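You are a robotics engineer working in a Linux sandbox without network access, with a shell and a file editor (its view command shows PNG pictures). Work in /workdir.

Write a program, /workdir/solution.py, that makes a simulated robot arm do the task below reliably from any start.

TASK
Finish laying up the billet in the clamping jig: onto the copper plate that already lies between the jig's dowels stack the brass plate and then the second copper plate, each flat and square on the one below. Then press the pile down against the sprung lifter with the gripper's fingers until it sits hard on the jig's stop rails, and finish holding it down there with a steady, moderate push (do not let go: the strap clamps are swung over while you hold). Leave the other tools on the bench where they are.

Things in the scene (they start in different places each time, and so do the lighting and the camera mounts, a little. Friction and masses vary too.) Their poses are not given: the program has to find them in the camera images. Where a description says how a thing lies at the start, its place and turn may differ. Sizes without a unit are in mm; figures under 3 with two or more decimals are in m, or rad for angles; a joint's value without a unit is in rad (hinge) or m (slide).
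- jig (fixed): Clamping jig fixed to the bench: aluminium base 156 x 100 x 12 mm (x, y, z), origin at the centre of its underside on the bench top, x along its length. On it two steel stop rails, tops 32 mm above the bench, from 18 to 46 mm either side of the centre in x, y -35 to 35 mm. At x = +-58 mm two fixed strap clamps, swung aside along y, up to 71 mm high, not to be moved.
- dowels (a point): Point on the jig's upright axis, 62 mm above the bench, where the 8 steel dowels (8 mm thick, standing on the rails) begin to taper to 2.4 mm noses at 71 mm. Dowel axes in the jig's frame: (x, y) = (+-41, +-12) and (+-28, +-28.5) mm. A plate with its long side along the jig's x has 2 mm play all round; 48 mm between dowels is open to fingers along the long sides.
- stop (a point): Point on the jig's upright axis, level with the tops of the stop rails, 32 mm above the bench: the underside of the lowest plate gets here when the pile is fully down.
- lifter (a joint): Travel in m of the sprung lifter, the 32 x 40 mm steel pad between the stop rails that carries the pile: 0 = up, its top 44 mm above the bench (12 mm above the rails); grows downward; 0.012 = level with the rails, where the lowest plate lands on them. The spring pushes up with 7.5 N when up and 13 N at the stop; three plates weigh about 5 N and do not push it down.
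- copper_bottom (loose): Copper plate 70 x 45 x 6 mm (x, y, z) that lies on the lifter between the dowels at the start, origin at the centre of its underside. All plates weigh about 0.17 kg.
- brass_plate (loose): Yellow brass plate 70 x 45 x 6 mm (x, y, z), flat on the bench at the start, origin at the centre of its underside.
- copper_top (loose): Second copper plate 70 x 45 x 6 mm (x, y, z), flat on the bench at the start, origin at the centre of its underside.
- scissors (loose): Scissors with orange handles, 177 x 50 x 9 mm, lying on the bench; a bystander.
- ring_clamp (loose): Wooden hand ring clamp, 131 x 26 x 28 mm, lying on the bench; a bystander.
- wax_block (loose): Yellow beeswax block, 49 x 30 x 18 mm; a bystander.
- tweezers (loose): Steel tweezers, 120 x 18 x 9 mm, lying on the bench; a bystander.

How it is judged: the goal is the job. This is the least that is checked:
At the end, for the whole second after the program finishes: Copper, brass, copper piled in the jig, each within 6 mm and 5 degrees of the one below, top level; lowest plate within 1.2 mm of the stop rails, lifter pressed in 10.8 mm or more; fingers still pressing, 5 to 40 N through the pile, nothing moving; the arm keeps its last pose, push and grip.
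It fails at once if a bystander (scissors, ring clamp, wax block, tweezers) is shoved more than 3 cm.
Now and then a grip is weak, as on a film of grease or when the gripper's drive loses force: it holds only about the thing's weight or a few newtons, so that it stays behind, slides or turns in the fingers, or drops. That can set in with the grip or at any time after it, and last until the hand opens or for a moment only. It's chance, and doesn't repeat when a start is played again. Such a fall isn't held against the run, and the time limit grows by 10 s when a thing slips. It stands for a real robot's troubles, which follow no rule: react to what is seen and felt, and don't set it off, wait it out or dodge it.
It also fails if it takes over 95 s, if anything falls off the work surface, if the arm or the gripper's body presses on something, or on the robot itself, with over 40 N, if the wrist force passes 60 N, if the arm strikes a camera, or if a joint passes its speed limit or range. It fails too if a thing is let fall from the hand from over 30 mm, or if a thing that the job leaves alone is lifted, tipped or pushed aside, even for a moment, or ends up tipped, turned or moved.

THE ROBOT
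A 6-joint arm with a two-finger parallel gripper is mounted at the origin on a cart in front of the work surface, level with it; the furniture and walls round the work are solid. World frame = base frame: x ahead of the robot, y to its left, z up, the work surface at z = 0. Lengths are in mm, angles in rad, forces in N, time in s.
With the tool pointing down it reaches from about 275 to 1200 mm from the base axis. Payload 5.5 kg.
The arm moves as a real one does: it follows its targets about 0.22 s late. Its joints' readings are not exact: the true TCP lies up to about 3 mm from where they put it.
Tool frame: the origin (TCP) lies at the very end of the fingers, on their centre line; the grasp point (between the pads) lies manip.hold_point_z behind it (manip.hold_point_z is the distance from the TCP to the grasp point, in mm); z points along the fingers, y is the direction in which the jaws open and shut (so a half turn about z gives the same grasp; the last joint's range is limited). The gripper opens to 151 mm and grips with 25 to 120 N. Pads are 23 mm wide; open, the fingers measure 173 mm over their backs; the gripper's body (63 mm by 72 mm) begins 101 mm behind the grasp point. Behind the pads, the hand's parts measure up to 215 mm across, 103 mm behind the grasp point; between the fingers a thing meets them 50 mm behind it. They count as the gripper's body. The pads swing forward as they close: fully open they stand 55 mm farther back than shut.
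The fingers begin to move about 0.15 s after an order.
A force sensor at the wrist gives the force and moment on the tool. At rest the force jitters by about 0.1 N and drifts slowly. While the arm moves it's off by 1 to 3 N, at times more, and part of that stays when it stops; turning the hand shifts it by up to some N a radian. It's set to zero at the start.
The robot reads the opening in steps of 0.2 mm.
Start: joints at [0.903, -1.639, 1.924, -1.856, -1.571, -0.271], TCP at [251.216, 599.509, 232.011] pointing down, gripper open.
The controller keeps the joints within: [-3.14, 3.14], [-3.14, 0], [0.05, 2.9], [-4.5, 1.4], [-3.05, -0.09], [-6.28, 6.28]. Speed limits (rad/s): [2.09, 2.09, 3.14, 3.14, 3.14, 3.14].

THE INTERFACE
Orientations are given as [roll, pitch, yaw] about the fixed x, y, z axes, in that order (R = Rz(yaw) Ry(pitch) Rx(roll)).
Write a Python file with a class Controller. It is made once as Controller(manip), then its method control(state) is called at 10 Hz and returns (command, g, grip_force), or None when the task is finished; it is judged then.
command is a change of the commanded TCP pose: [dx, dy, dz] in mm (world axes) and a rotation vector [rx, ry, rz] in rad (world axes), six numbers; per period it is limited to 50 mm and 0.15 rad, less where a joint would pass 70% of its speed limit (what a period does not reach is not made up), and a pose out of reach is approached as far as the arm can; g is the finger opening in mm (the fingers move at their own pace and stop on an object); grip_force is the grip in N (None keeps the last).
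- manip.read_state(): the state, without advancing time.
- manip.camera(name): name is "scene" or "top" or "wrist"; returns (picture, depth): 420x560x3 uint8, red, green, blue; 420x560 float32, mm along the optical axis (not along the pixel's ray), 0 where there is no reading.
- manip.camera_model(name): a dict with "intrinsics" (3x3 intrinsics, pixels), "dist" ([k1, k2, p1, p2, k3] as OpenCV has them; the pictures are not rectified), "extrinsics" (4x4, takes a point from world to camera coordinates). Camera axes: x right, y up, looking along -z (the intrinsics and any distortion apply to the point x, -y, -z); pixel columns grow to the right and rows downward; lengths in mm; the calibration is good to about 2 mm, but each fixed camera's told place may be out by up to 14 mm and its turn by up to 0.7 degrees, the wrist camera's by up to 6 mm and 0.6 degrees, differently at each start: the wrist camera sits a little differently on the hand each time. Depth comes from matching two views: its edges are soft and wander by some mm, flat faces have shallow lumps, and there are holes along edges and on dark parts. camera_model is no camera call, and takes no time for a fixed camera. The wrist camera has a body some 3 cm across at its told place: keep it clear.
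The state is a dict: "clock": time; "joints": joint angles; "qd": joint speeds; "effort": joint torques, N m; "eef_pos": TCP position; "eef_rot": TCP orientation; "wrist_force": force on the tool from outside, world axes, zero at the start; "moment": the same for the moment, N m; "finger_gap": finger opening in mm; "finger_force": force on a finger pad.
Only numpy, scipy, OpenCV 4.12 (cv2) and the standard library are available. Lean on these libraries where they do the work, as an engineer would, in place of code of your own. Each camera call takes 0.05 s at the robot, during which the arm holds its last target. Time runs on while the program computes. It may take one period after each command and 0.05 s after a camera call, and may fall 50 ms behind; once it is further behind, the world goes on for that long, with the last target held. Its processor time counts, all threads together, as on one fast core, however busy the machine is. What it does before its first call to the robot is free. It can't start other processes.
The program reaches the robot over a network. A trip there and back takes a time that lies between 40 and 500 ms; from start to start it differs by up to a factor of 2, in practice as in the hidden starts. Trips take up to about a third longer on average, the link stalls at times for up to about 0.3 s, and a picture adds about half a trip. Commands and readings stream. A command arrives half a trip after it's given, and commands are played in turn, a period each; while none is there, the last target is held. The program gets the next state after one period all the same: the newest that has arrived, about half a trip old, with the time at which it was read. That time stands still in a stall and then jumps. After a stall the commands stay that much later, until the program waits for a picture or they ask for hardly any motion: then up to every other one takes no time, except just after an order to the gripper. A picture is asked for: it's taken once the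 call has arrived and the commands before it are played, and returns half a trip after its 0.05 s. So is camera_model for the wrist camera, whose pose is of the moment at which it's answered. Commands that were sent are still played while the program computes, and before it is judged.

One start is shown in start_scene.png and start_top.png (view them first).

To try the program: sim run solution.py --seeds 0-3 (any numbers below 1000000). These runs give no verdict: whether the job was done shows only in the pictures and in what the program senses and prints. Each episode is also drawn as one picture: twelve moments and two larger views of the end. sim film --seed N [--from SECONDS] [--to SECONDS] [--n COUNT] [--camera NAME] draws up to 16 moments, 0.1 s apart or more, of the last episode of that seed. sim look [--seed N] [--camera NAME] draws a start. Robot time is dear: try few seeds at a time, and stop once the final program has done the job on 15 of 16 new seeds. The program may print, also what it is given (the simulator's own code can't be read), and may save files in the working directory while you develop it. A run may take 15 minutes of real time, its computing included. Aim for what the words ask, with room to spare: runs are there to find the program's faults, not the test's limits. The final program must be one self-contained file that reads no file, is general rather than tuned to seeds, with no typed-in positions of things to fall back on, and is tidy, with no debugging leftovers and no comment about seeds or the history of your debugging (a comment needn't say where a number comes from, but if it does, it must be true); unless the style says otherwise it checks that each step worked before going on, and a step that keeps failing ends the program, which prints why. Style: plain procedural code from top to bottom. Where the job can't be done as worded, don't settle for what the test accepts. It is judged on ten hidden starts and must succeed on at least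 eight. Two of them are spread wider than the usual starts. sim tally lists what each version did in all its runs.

View /workdir/start_scene.png

View /workdir/start_top.png

```bash
cd /workdir; ls -la; sim --help; sim run --help; sim film --help; sim look --help; nproc; python3 -c "import cv2,scipy,numpy,sys;print(sys.version,cv2.__version__)"; python3 -c "import matplotlib"
```

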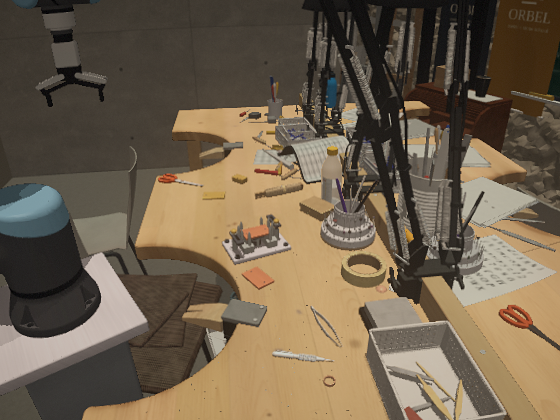

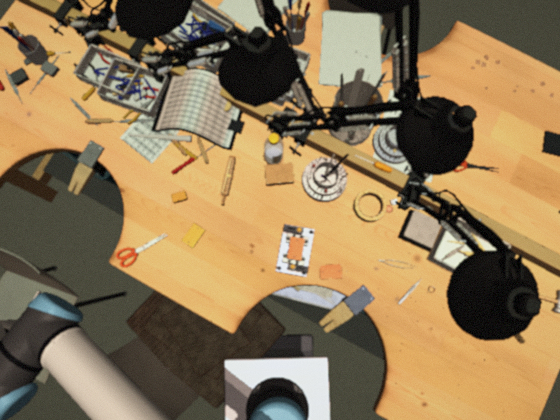

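```text
total 780
drwxr-xr-x  3 agent agent   4096 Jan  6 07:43 .
drwxr-xr-x 23 root  root    4096 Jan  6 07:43 ..
drwxr-xr-x  2 agent agent   4096 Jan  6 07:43 pics
-rw-r--r--  1 agent agent 353378 Jan  1  1970 start_scene.png
-rw-r--r--  1 agent agent 428642 Jan  1  1970 start_top.png
usage: sim [-h] {run,look,film,tally} ...

positional arguments:
  {run,look,film,tally}

options:
  -h, --help            show this help message and exit
usage: sim run [-h] [--seeds SEEDS] [--film] program

positional arguments:
  program

options:
  -h, --help     show this help message and exit
  --seeds SEEDS
  --film
usage: sim film [-h] [--seed SEED] [--from START] [--to STOP] [--n N]
                [--camera CAMERA]

options:
  -h, --help       show this help message and exit
  --seed SEED
  --from START
  --to STOP
  --n N
  --camera CAMERA
usage: sim look [-h] [--seed SEED] [--camera CAMERA]

options:
  -h, --help       show this help message and exit
  --seed SEED
  --camera CAMERA
4
3.13.15 (main, Aug  5 2026, 12:25:43) [GCC 15.3.0] 4.12.0
Traceback (most recent call last):
  File "<string>", line 1, in <module>
    import matplotlib
ModuleNotFoundError: No module named 'matplotlib'
```

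```bash
cd /workdir; mkdir -p d; cat > probe.py <<'E'
import numpy as np, pickle, time, os
class Controller:
    def __init__(s, manip):
        s.m=manip
        print([a for a in dir(manip) if not a.startswith('_')], manip.hold_point_z)
    def control(s, st):
        print(st)
        out={'st':st}
        for n in ('scene','top','wrist'):
            out[n]=(s.m.camera(n), s.m.camera_model(n)); print(n,out[n][1], s.m.read_state()['clock'])
        k=len([f for f in os.listdir('d') if f.startswith('p')])
        pickle.dump(out,open('d/p%d_%d.pkl'%(k,os.getpid()),'wb'))
        return None
E
sim run probe.py --seeds 0-7 > probe.log; head -70 probe.log; ls d pics
```

```text
seed 0: ran (1.87 s)
  peaks (forces smoothed over 0.04 s; joint_speed as a share of its limit): {'wrist_N': 0.03, 'joint_speed': 0.0}
  printed:
    ['Unreachable', 'camera', 'camera_model', 'hold_point_z', 'read_state'] 18.0
    {'clock': 0.0, 'joints': array([ 0.9029928 , -1.63870377,  1.92421372, -1.85629739, -1.57080093,
           -0.2710187 ]), 'qd': array([ 0.00058107, -0.00017053, -0.00168977,  0.0001995 , -0.00145172,
           -0.00031597]), 'effort': array([ 5.67258149e-03, -3.99872172e+01, -4.72247046e+01, -4.54395209e+00,
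           -1.28406967e-02,  2.85244707e-03]), 'eef_pos': array([251.21514443, 599.50021571, 232.00375595]), 'eef_rot': array([3.14159060e+00, 9.79492433e-06, 1.17401150e+00]), 'wrist_force': array([0., 0., 0.]), 'moment': array([-6.73817462e-05, -9.48082696e-04,  5.73505083e-04]), 'finger_force': 0.0, 'finger_gap': 150.72}
    scene {'intrinsics': array([[428.64333684,   0.        , 276.67653143],
           [  0.        , 428.64333684, 204.97808631],
           [  0.        ,   0.        ,   1.        ]]), 'dist': array([-0.09609278,  0.        ,  0.        ,  0.        ,  0.        ]), 'extrinsics': array([[ 8.00112363e-01, -5.98846219e-01, -3.46902353e-02,
            -4.89295953e+02],
           [ 3.03892394e-01,  3.54808831e-01,  8.84171989e-01,
            -2.36763022e+02],
           [-5.17174651e-01, -7.17979038e-01,  4.65871744e-01,
            -9.29730339e+02],
           [ 0.00000000e+00,  0.00000000e+00,  0.00000000e+00,
             1.00000000e+00]])} 0.125
    top {'intrinsics': array([[460.72230134,   0.        , 274.1368191 ],
           [  0.        , 460.72230134, 208.54698737],
           [  0.        ,   0.        ,   1.        ]]), 'dist': array([-0.07796637,  0.        ,  0.        ,  0.        ,  0.        ]), 'extrinsics': array([[-9.72892852e-03, -9.99952613e-01,  3.47334831e-04,
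             1.19815822e+01],
           [ 9.80179528e-01, -9.46781289e-03,  1.97884948e-01,
            -6.24649988e+02],
           [-1.97872282e-01,  2.26565900e-03,  9.80225192e-01,
            -1.38088920e+03],
           [ 0.00000000e+00,  0.00000000e+00,  0.00000000e+00,
             1.00000000e+00]])} 0.2667
    wrist {'intrinsics': array([[421.38148104,   0.        , 279.14599537],
           [  0.        , 421.38148104, 214.58056462],
           [  0.        ,   0.        ,   1.        ]]), 'dist': array([-0.08599554,  0.        ,  0.        ,  0.        ,  0.        ]), 'extrinsics': array([[ 9.22231215e-01, -3.86638694e-01, -3.25820556e-04,
             1.59435281e+01],
           [ 3.61378192e-01,  8.62277509e-01, -3.54800367e-01,
            -5.36047106e+02],
           [ 1.37460498e-01,  3.27090229e-01,  9.34942027e-01,
            -6.90881688e+02],
           [ 0.00000000e+00,  0.00000000e+00,  0.00000000e+00,
             1.00000000e+00]])} 0.5333
seed 1: ran (2.0 s)
  peaks (forces smoothed over 0.04 s; joint_speed as a share of its limit): {'wrist_N': 0.03, 'joint_speed': 0.0}
  printed:
    ['Unreachable', 'camera', 'camera_model', 'hold_point_z', 'read_state'] 18.0
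    {'clock': 0.0, 'joints': array([ 0.90300152, -1.63869577,  1.92420155, -1.85630608, -1.57079846,
           -0.27099562]), 'qd': array([-7.67659225e-05,  2.93199079e-04, -1.54946090e-03,  5.55824107e-04,
            3.78837895e-04,  5.14067896e-04]), 'effort': array([ 7.22073342e-03, -3.99965789e+01, -4.72211712e+01, -4.54289187e+00,
           -4.95165907e-03,  6.64499588e-03]), 'eef_pos': array([251.21576668, 599.51142076, 232.0079173 ]), 'eef_rot': array([ 3.14158953e+00, -3.25336073e-06,  1.17399714e+00]), 'wrist_force': array([0., 0., 0.]), 'moment': array([0.01098882, 0.00732546, 0.00414071]), 'finger_force': 0.0, 'finger_gap': 150.72}
    scene {'intrinsics': array([[428.64333684,   0.        , 276.67653143],
           [  0.        , 428.64333684, 204.97808631],
           [  0.        ,   0.        ,   1.        ]]), 'dist': array([-0.09609278,  0.        ,  0.        ,  0.        ,  0.        ]), 'extrinsics': array([[ 8.04799454e-01, -5.93534476e-01, -3.82940862e-03,
            -5.07381947e+02],
           [ 2.78150042e-01,  3.71440703e-01,  8.85812824e-01,
            -2.32393679e+02],
           [-5.24338052e-01, -7.13966827e-01,  4.64026914e-01,
            -8.97779095e+02],
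           [ 0.00000000e+00,  0.00000000e+00,  0.00000000e+00,
             1.00000000e+00]])} 0.15
    top {'intrinsics': array([[460.72230134,   0.        , 274.1368191 ],
           [  0.        , 460.72230134, 208.54698737],
           [  0.        ,   0.        ,   1.        ]]), 'dist': array([-0.07796637,  0.        ,  0.        ,  0.        ,  0.        ]), 'extrinsics': array([[-1.87347215e-02, -9.99820614e-01, -2.78375649e-03,
             1.17707891e+01],
           [ 9.84117048e-01, -1.89319113e-02,  1.76508408e-01,
            -5.82596556e+02],
           [-1.76529447e-01,  5.67293648e-04,  9.84295196e-01,
            -1.38524031e+03],
           [ 0.00000000e+00,  0.00000000e+00,  0.00000000e+00,
             1.00000000e+00]])} 0.35
    wrist {'intrinsics': array([[421.38148104,   0.        , 279.14599537],
           [  0.        , 421.38148104, 214.58056462],
           [  0.        ,   0.        ,   1.        ]]), 'dist': array([-0.08599554,  0.        ,  0.        ,  0.        ,  0.        ]), 'extrinsics': array([[ 9.22231144e-01, -3.86638863e-01, -3.26105097e-04,
             1.59412355e+01],
d:
p0_879.pkl
p1_878.pkl
p2_876.pkl
p3_877.pkl
p4_923.pkl
p5_926.pkl
p6_920.pkl
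p7_929.pkl

pics:
```

```bash
cd /workdir; tail -5 probe.log; cat > v.py <<'E'
import pickle,glob,cv2,numpy as np
from scipy.spatial.transform import Rotation as R
np.set_printoptions(precision=3,suppress=True)
fs=sorted(glob.glob('d/p*.pkl'))
for n in ('top','scene','wrist'):
    ims=[pickle.load(open(f,'rb'))[n][0][0][:,:,::-1] for f in fs]
    cv2.imwrite('d/%s.png'%n,np.vstack([np.hstack(ims[i:i+3]) for i in (0,3)]+[np.hstack(ims[6:]+[ims[0]*0])]))
for f in fs:
    o=pickle.load(open(f,'rb'))
    print([np.linalg.inv(o[n][1]['extrinsics'])[:3,3] for n in ('top','scene')])
    T=np.eye(4);T[:3,:3]=R.from_euler('xyz',o['st']['eef_rot']).as_matrix();T[:3,3]=o['st']['eef_pos']
print(np.linalg.inv(T)@np.linalg.inv(o['wrist'][1]['extrinsics']))
E
python3 v.py
```

View /workdir/d/top.png

View /workdir/d/scene.png

View /workdir/d/wrist.png

```text
           [ 1.37460721e-01,  3.27090380e-01,  9.34941941e-01,
            -6.90875519e+02],
           [ 0.00000000e+00,  0.00000000e+00,  0.00000000e+00,
             1.00000000e+00]])} 0.6
8 run
[array([ 339.146,    9.196, 1477.187]), array([ -17.391, -876.534,  625.501])]
[array([ 336.633,   -9.754, 1497.388]), array([ -12.463, -856.906,  631.004])]
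[array([ 329.028,    1.525, 1466.351]), array([   2.241, -855.813,  620.508])]
[array([ 322.313,   -9.826, 1504.158]), array([ -24.619, -870.388,  626.161])]
[array([ 309.791,   -2.695, 1491.811]), array([  -6.67 , -843.817,  623.439])]
[array([ 314.034,  -19.422, 1498.432]), array([   2.219, -841.924,  649.713])]
[array([ 332.859,   -1.43 , 1459.453]), array([  -6.83 , -848.521,  649.321])]
[array([ 328.337,    6.222, 1465.144]), array([ -33.462, -863.261,  617.422])]
[[  -0.       0.935    0.355   96.278]
 [   1.       0.       0.     -15.663]
 [   0.       0.355   -0.935 -223.733]
 [   0.       0.       0.       1.   ]]
```

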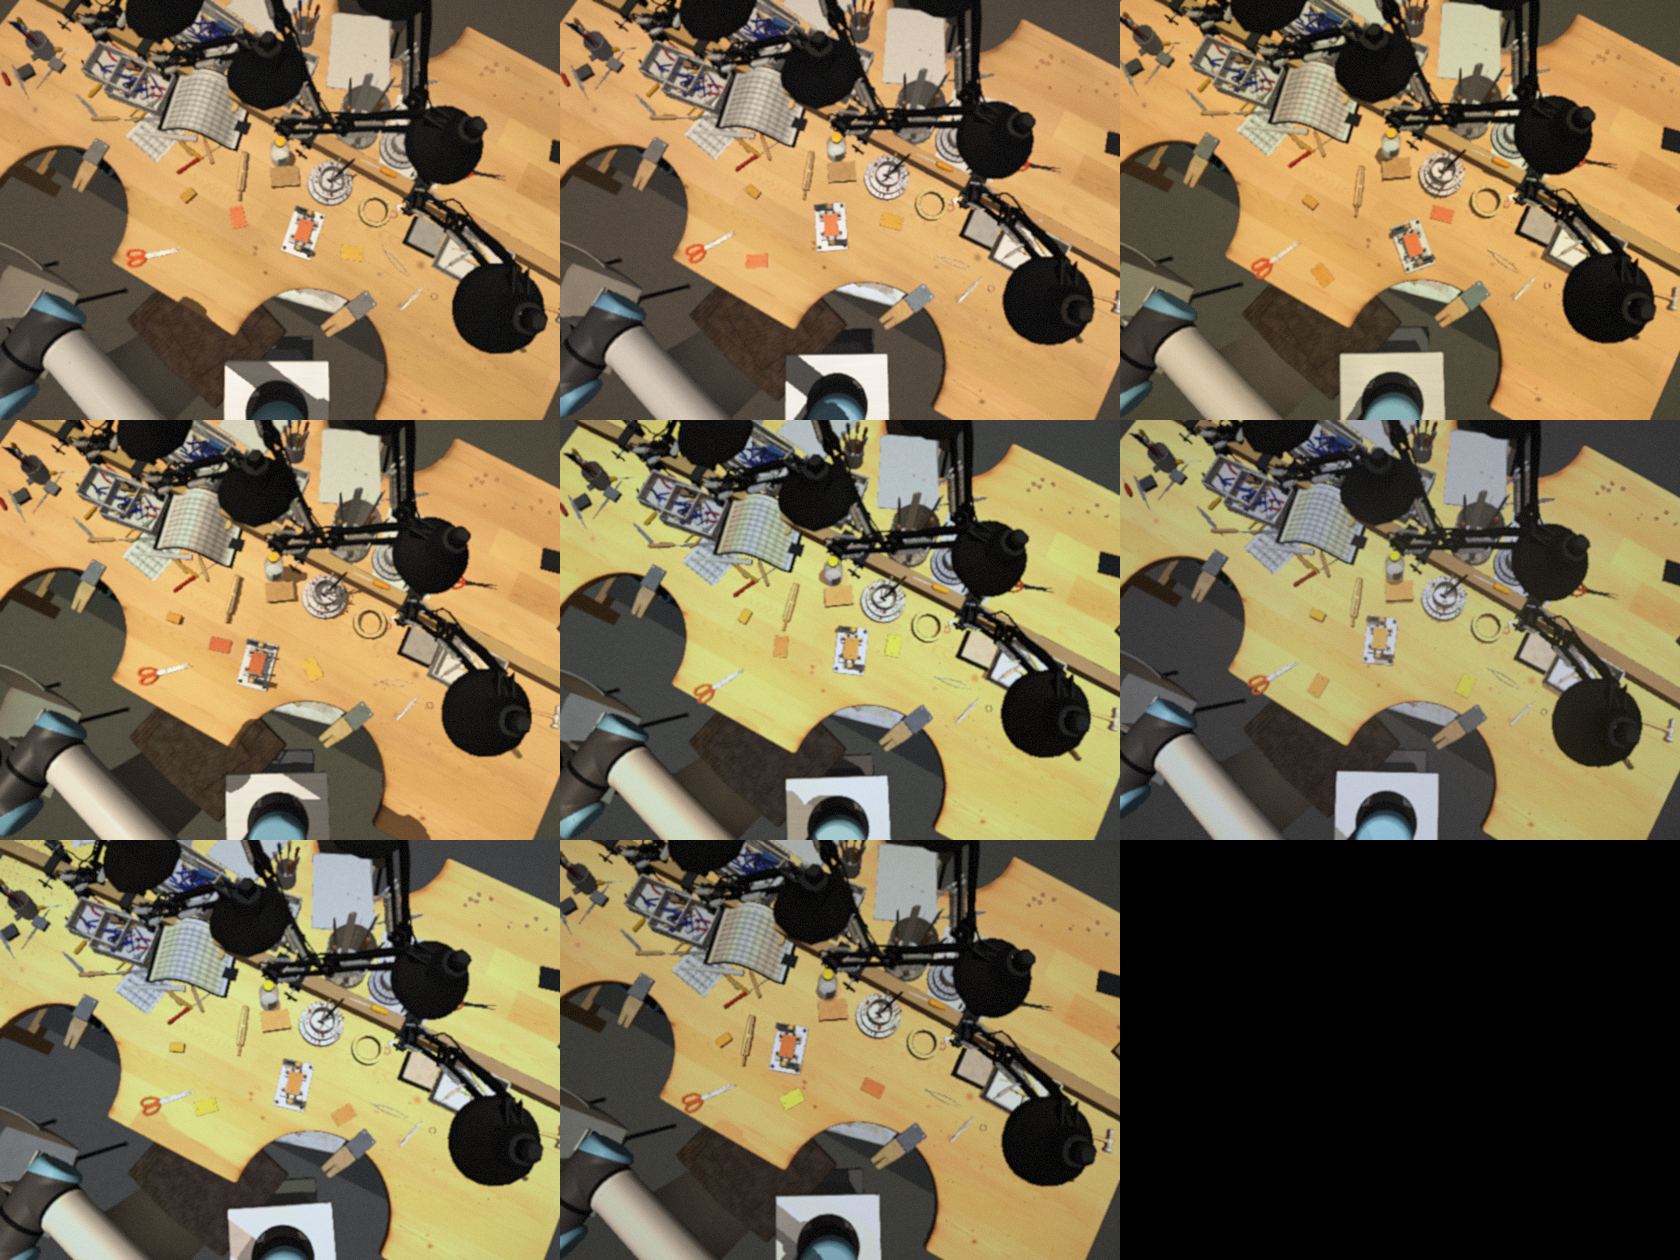

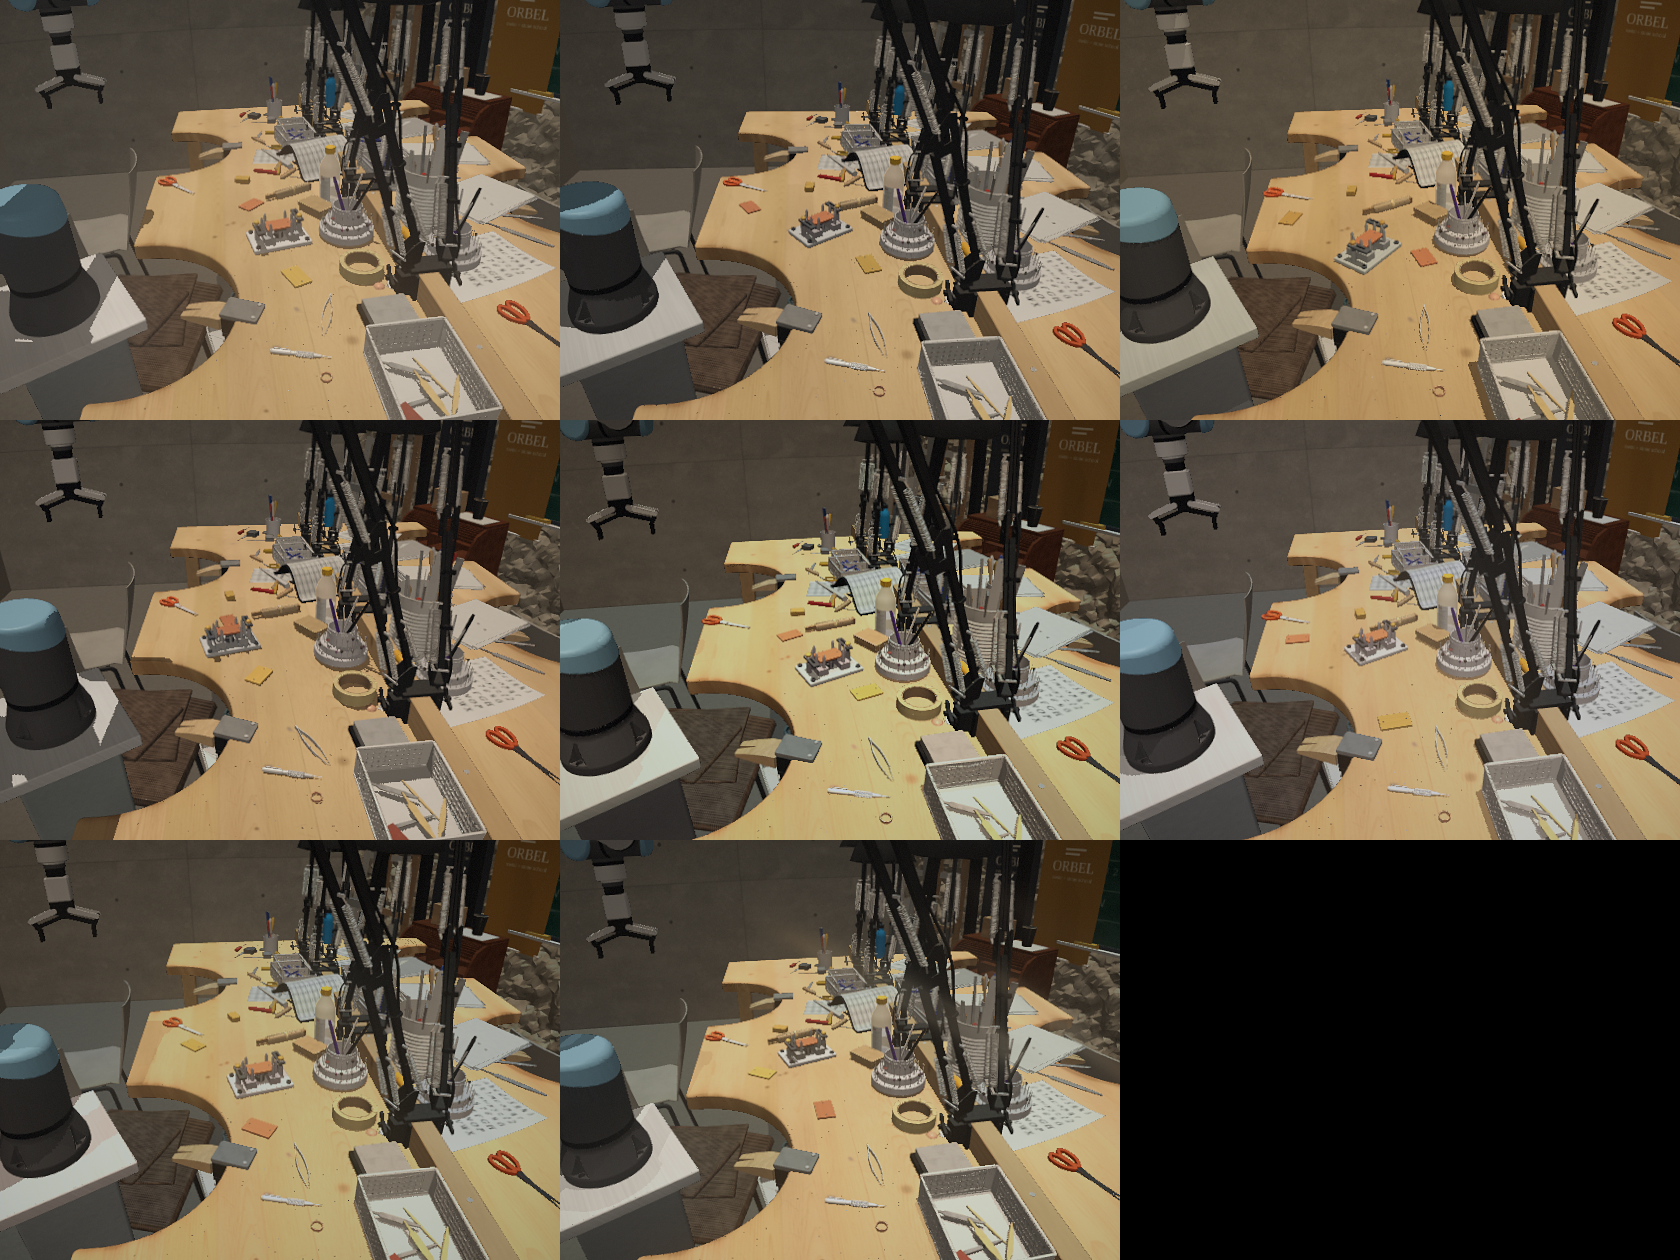

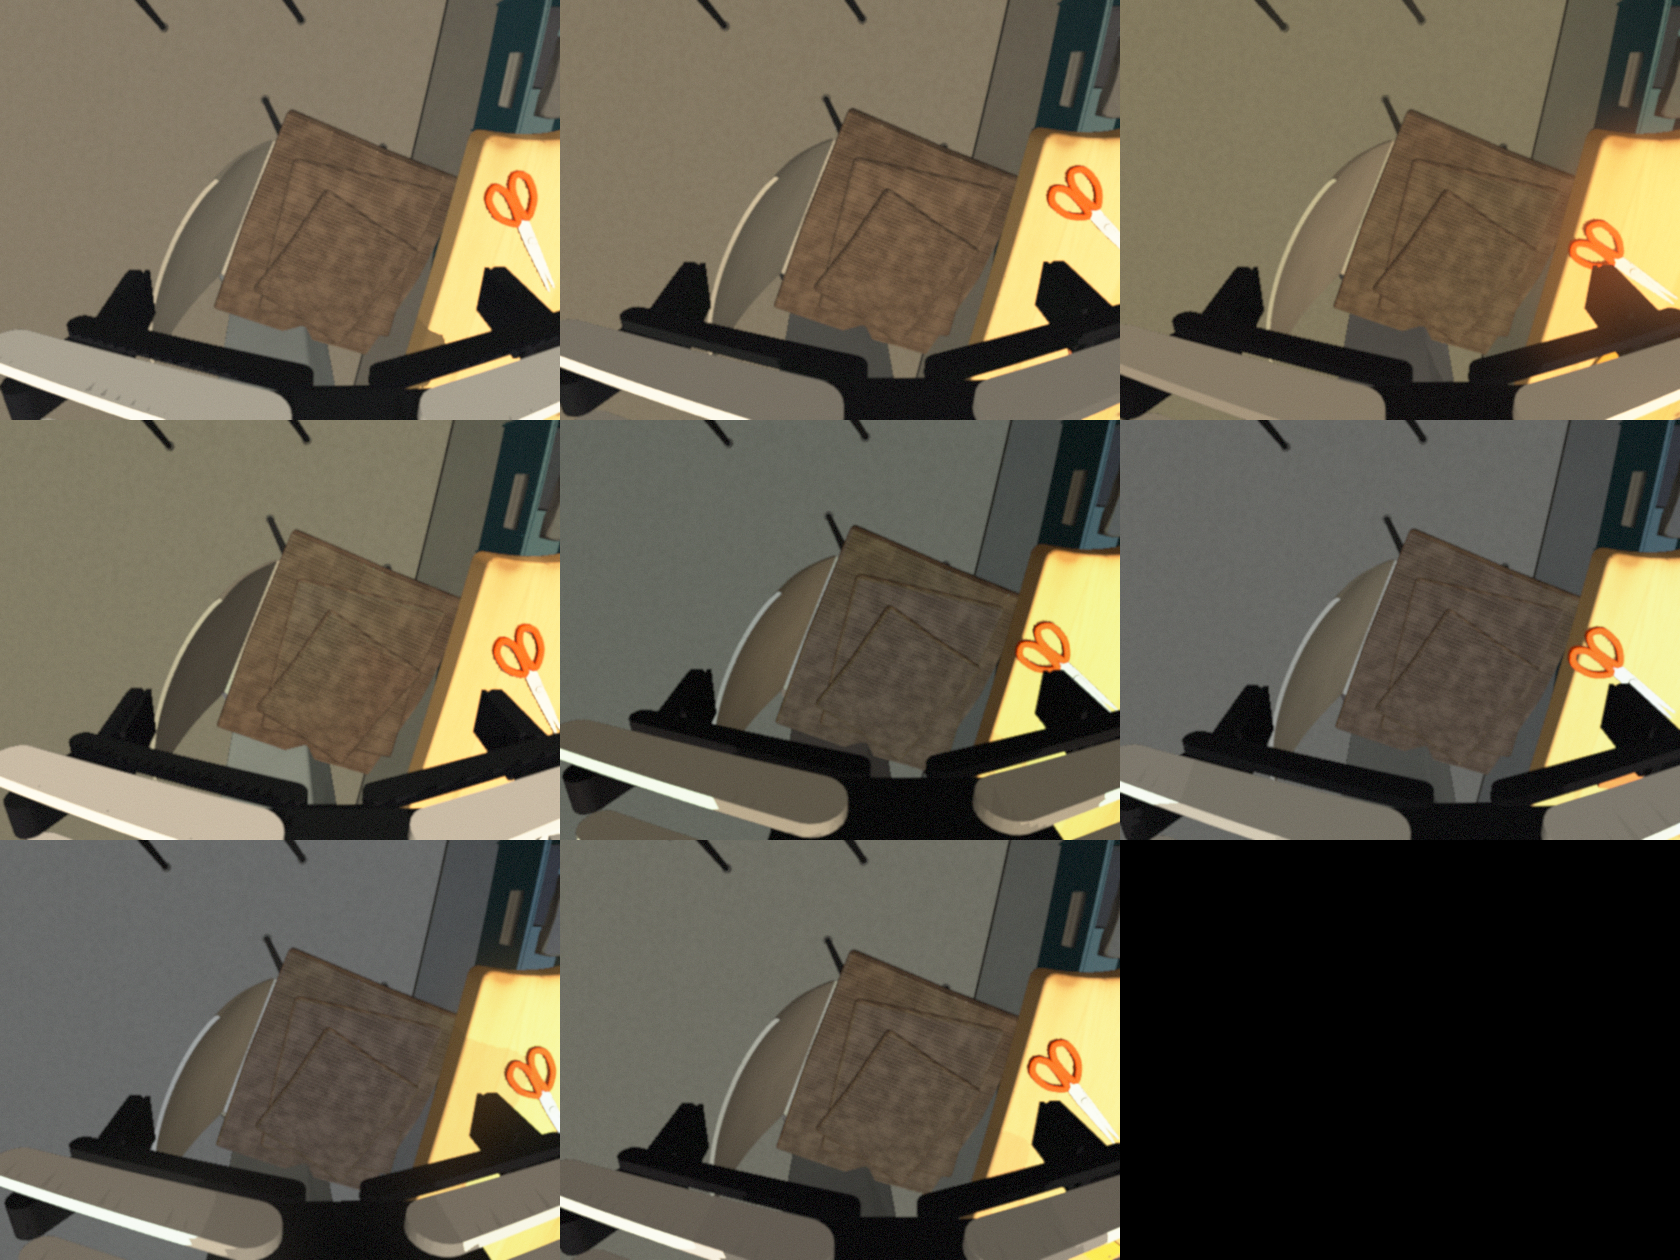

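```bash
cd /workdir; cat > u.py <<'E'
import pickle,glob,cv2,numpy as np
from scipy.spatial.transform import Rotation as R
np.set_printoptions(precision=2,suppress=True,linewidth=160)
def cloud(d,m):
    v,u=np.mgrid[:420,:560]
    n=cv2.undistortPoints(np.stack([u,v],-1).reshape(-1,1,2).astype(float),m['intrinsics'],m['dist']).reshape(420,560,2)
    P=np.stack([n[...,0]*d,-n[...,1]*d,-d],-1);T=np.linalg.inv(m['extrinsics'])
    return P@T[:3,:3].T+T[:3,3]
def proj(P,m):
    c=(P@m['extrinsics'][:3,:3].T+m['extrinsics'][:3,3])*[1,-1,-1]
    n=c[...,:2]/c[...,2:];n=n*(1+m['dist'][0]*(n**2).sum(-1,keepdims=True));K=m['intrinsics']
    return n*[K[0,0],K[1,1]]+K[:2,2]
def ortho(im,m,x0,x1,y0,y1,s,z=0):
    X,Y=np.meshgrid(np.arange(x1,x0,-s),np.arange(y1,y0,-s),indexing='ij')
    uv=proj(np.stack([X,Y,X*0+z],-1),m).astype(np.float32)
    return cv2.remap(im,uv[...,0],uv[...,1],cv2.INTER_LINEAR)
def cm(z,a,b): return cv2.applyColorMap(np.clip((z-a)/(b-a)*255,0,255).astype(np.uint8),cv2.COLORMAP_TURBO)
E
cat > v2.py <<'E'
from u import *
fs=sorted(glob.glob('d/p*.pkl'))
rows=[]
H=np.full((240,320),-100.)
for f in fs:
    o=pickle.load(open(f,'rb'))
    for n in('top','scene'):
        (im,d),m=o[n];P=cloud(d,m)[d>0]
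        i=((1300-P[:,0])/5).astype(int);j=((800-P[:,1])/5).astype(int);k=(i>=0)&(i<240)&(j>=0)&(j<320)
        np.maximum.at(H,(i[k],j[k]),P[k,2])
I=cv2.resize(cm(H,0,800),None,fx=4,fy=4,interpolation=0)
for x in range(200,1300,100): cv2.line(I,(0,int((1300-x)*.8)),(1280,int((1300-x)*.8)),(128,)*3);cv2.putText(I,str(x),(0,int((1300-x)*.8)),0,.5,(255,)*3)
for y in range(-700,800,100): cv2.line(I,(int((800-y)*.8),0),(int((800-y)*.8),960),(128,)*3);cv2.putText(I,str(y),(int((800-y)*.8),950),0,.5,(255,)*3)
cv2.imwrite('d/H.png',I)
for f in fs[0:8:2]:
    o=pickle.load(open(f,'rb'));r=[]
    for n in('top','scene'):
        (im,d),m=o[n];P=cloud(d,m)
        r+=[ortho(im[...,::-1].copy(),m,300,800,-400,500,2),ortho(cm(P[...,2],-20,50),m,300,800,-400,500,2)]
    rows.append(np.hstack(r))
cv2.imwrite('d/o.png',np.vstack(rows))
E
python3 v2.py
```

View /workdir/d/H.png

View /workdir/d/o.png

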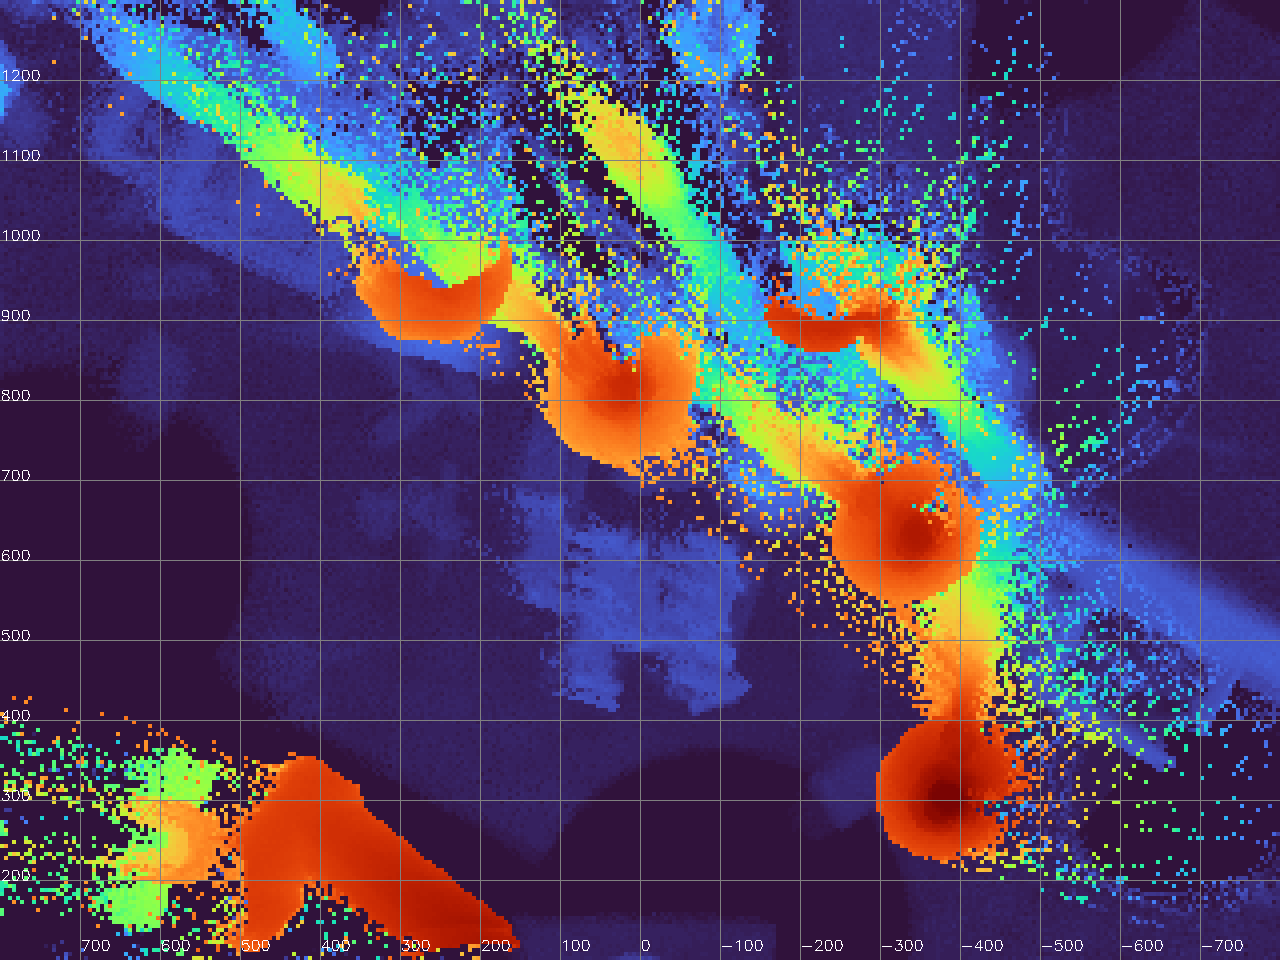

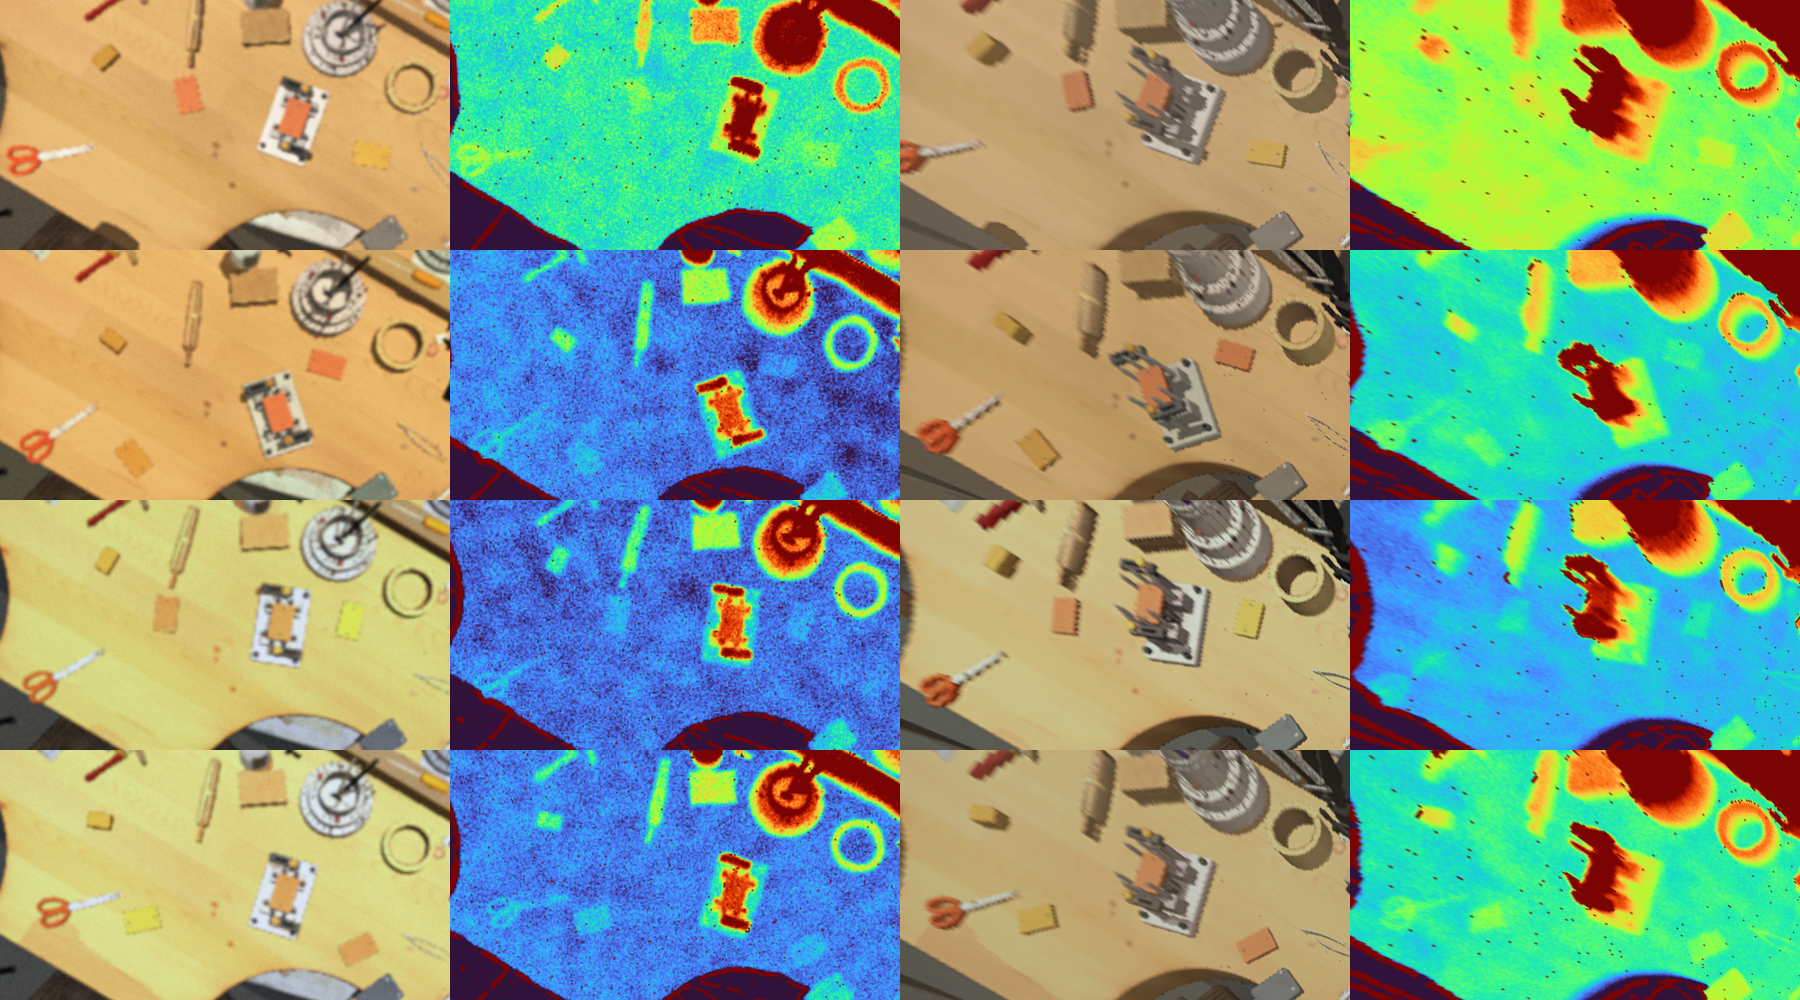

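```bash
cd /workdir; cat > v3.py <<'E'
from u import *
from scipy import ndimage as ni
fs=sorted(glob.glob('d/p*.pkl'));rows=[]
for f in fs:
    o=pickle.load(open(f,'rb'));r=[]
    for n in('top','scene'):
        (im,d),m=o[n]
        I=ortho(im,m,250,850,-400,500,3)
        bg=cv2.medianBlur(I,41).astype(np.float32)
        L=np.log(I+5.)-np.log(bg+5)
        L=cv2.GaussianBlur(L,(0,0),1)
        r+=[I[...,::-1],cm(L[...,0]-L[...,1],-.3,.3),cm((L[...,0]+L[...,1])/2-L[...,2],-.5,.5)]
    rows.append(np.hstack(r))
cv2.imwrite('d/o.png',np.vstack(rows))
E
python3 v3.py
cat > probe2.py <<'E'
import numpy as np, pickle, os
from scipy.spatial.transform import Rotation as R
def rot(y): return R.from_euler('xyz',[np.pi,0,y])
class Controller:
    def __init__(s, manip):
        s.m=manip; s.g=150; s.gen=s.run(); s.log=[]; s.shots=[]
    def control(s, st):
        s.st=st
        try: c=next(s.gen)
        except StopIteration:
            pickle.dump((s.log,s.shots),open('d/e%d.pkl'%os.getpid(),'wb')); return None
        s.log.append((st,s.p.copy(),s.yaw,s.g))
        return c,s.g,40
    def wait(s,n):
        for i in range(n): yield np.zeros(6)
    def move(s,p,yaw,v=250,w=1.0):
        d=np.array(p)-s.p; a=yaw-s.yaw
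        n=int(max(np.linalg.norm(d)/v*15,abs(a)/w*15,1))+1
        t=np.linspace(0,1,n+1); t=np.diff(3*t**2-2*t**3)
        for k in t:
            s.p=s.p+d*k; s.yaw+=a*k
            yield np.r_[d*k,0,0,a*k]
    def shot(s):
        yield from s.wait(6)
        s.shots.append((s.m.camera('wrist'),s.m.camera_model('wrist'),s.m.read_state()))
    def run(s):
        s.p=s.st['eef_pos'].copy(); s.yaw=s.st['eef_rot'][2]
        s.g=62
        yield from s.move([540,-60,180],np.pi)
        yield from s.shot()
        yield from s.move([540,-60,100],np.pi)
        yield from s.shot()
        yield from s.move([470,-200,90],np.pi)
        yield from s.shot()
        yield from s.move([560,140,90],np.pi)
        yield from s.shot()
        yield from s.move([430,200,20],np.pi)
        for g in (80,62,45,20,0):
            s.g=g
            yield from s.wait(6)
            yield from s.shot()
        for g in (0,45,62):
            s.g=g
            yield from s.move([430,200,5-g/15],np.pi)
            yield from s.wait(10)
            f0=s.st['wrist_force'][2]
            while s.st['wrist_force'][2]-f0<4 and s.p[2]>-20:
                s.p=s.p+[0,0,-.2]; yield np.array([0,0,-.2,0,0,0])
            yield from s.wait(10)
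            yield from s.move([430,200,5],np.pi)
E
sim run probe2.py --seeds 0; ls d pics
```

View /workdir/d/o.png

```text
seed 0: ran (39.14 s)
  peaks (forces smoothed over 0.04 s; joint_speed as a share of its limit): {'wrist_N': 38.11, 'joint_speed': 0.38}
seed 0 drawn, picture: /workdir/pics/film_9_0.png
1 run
d:
H.png
e1049.pkl
o.png
p0_879.pkl
p1_878.pkl
p2_876.pkl
p3_877.pkl
p4_923.pkl
p5_926.pkl
p6_920.pkl
p7_929.pkl
scene.png
top.png
wrist.png

pics:
film_9_0.png
```

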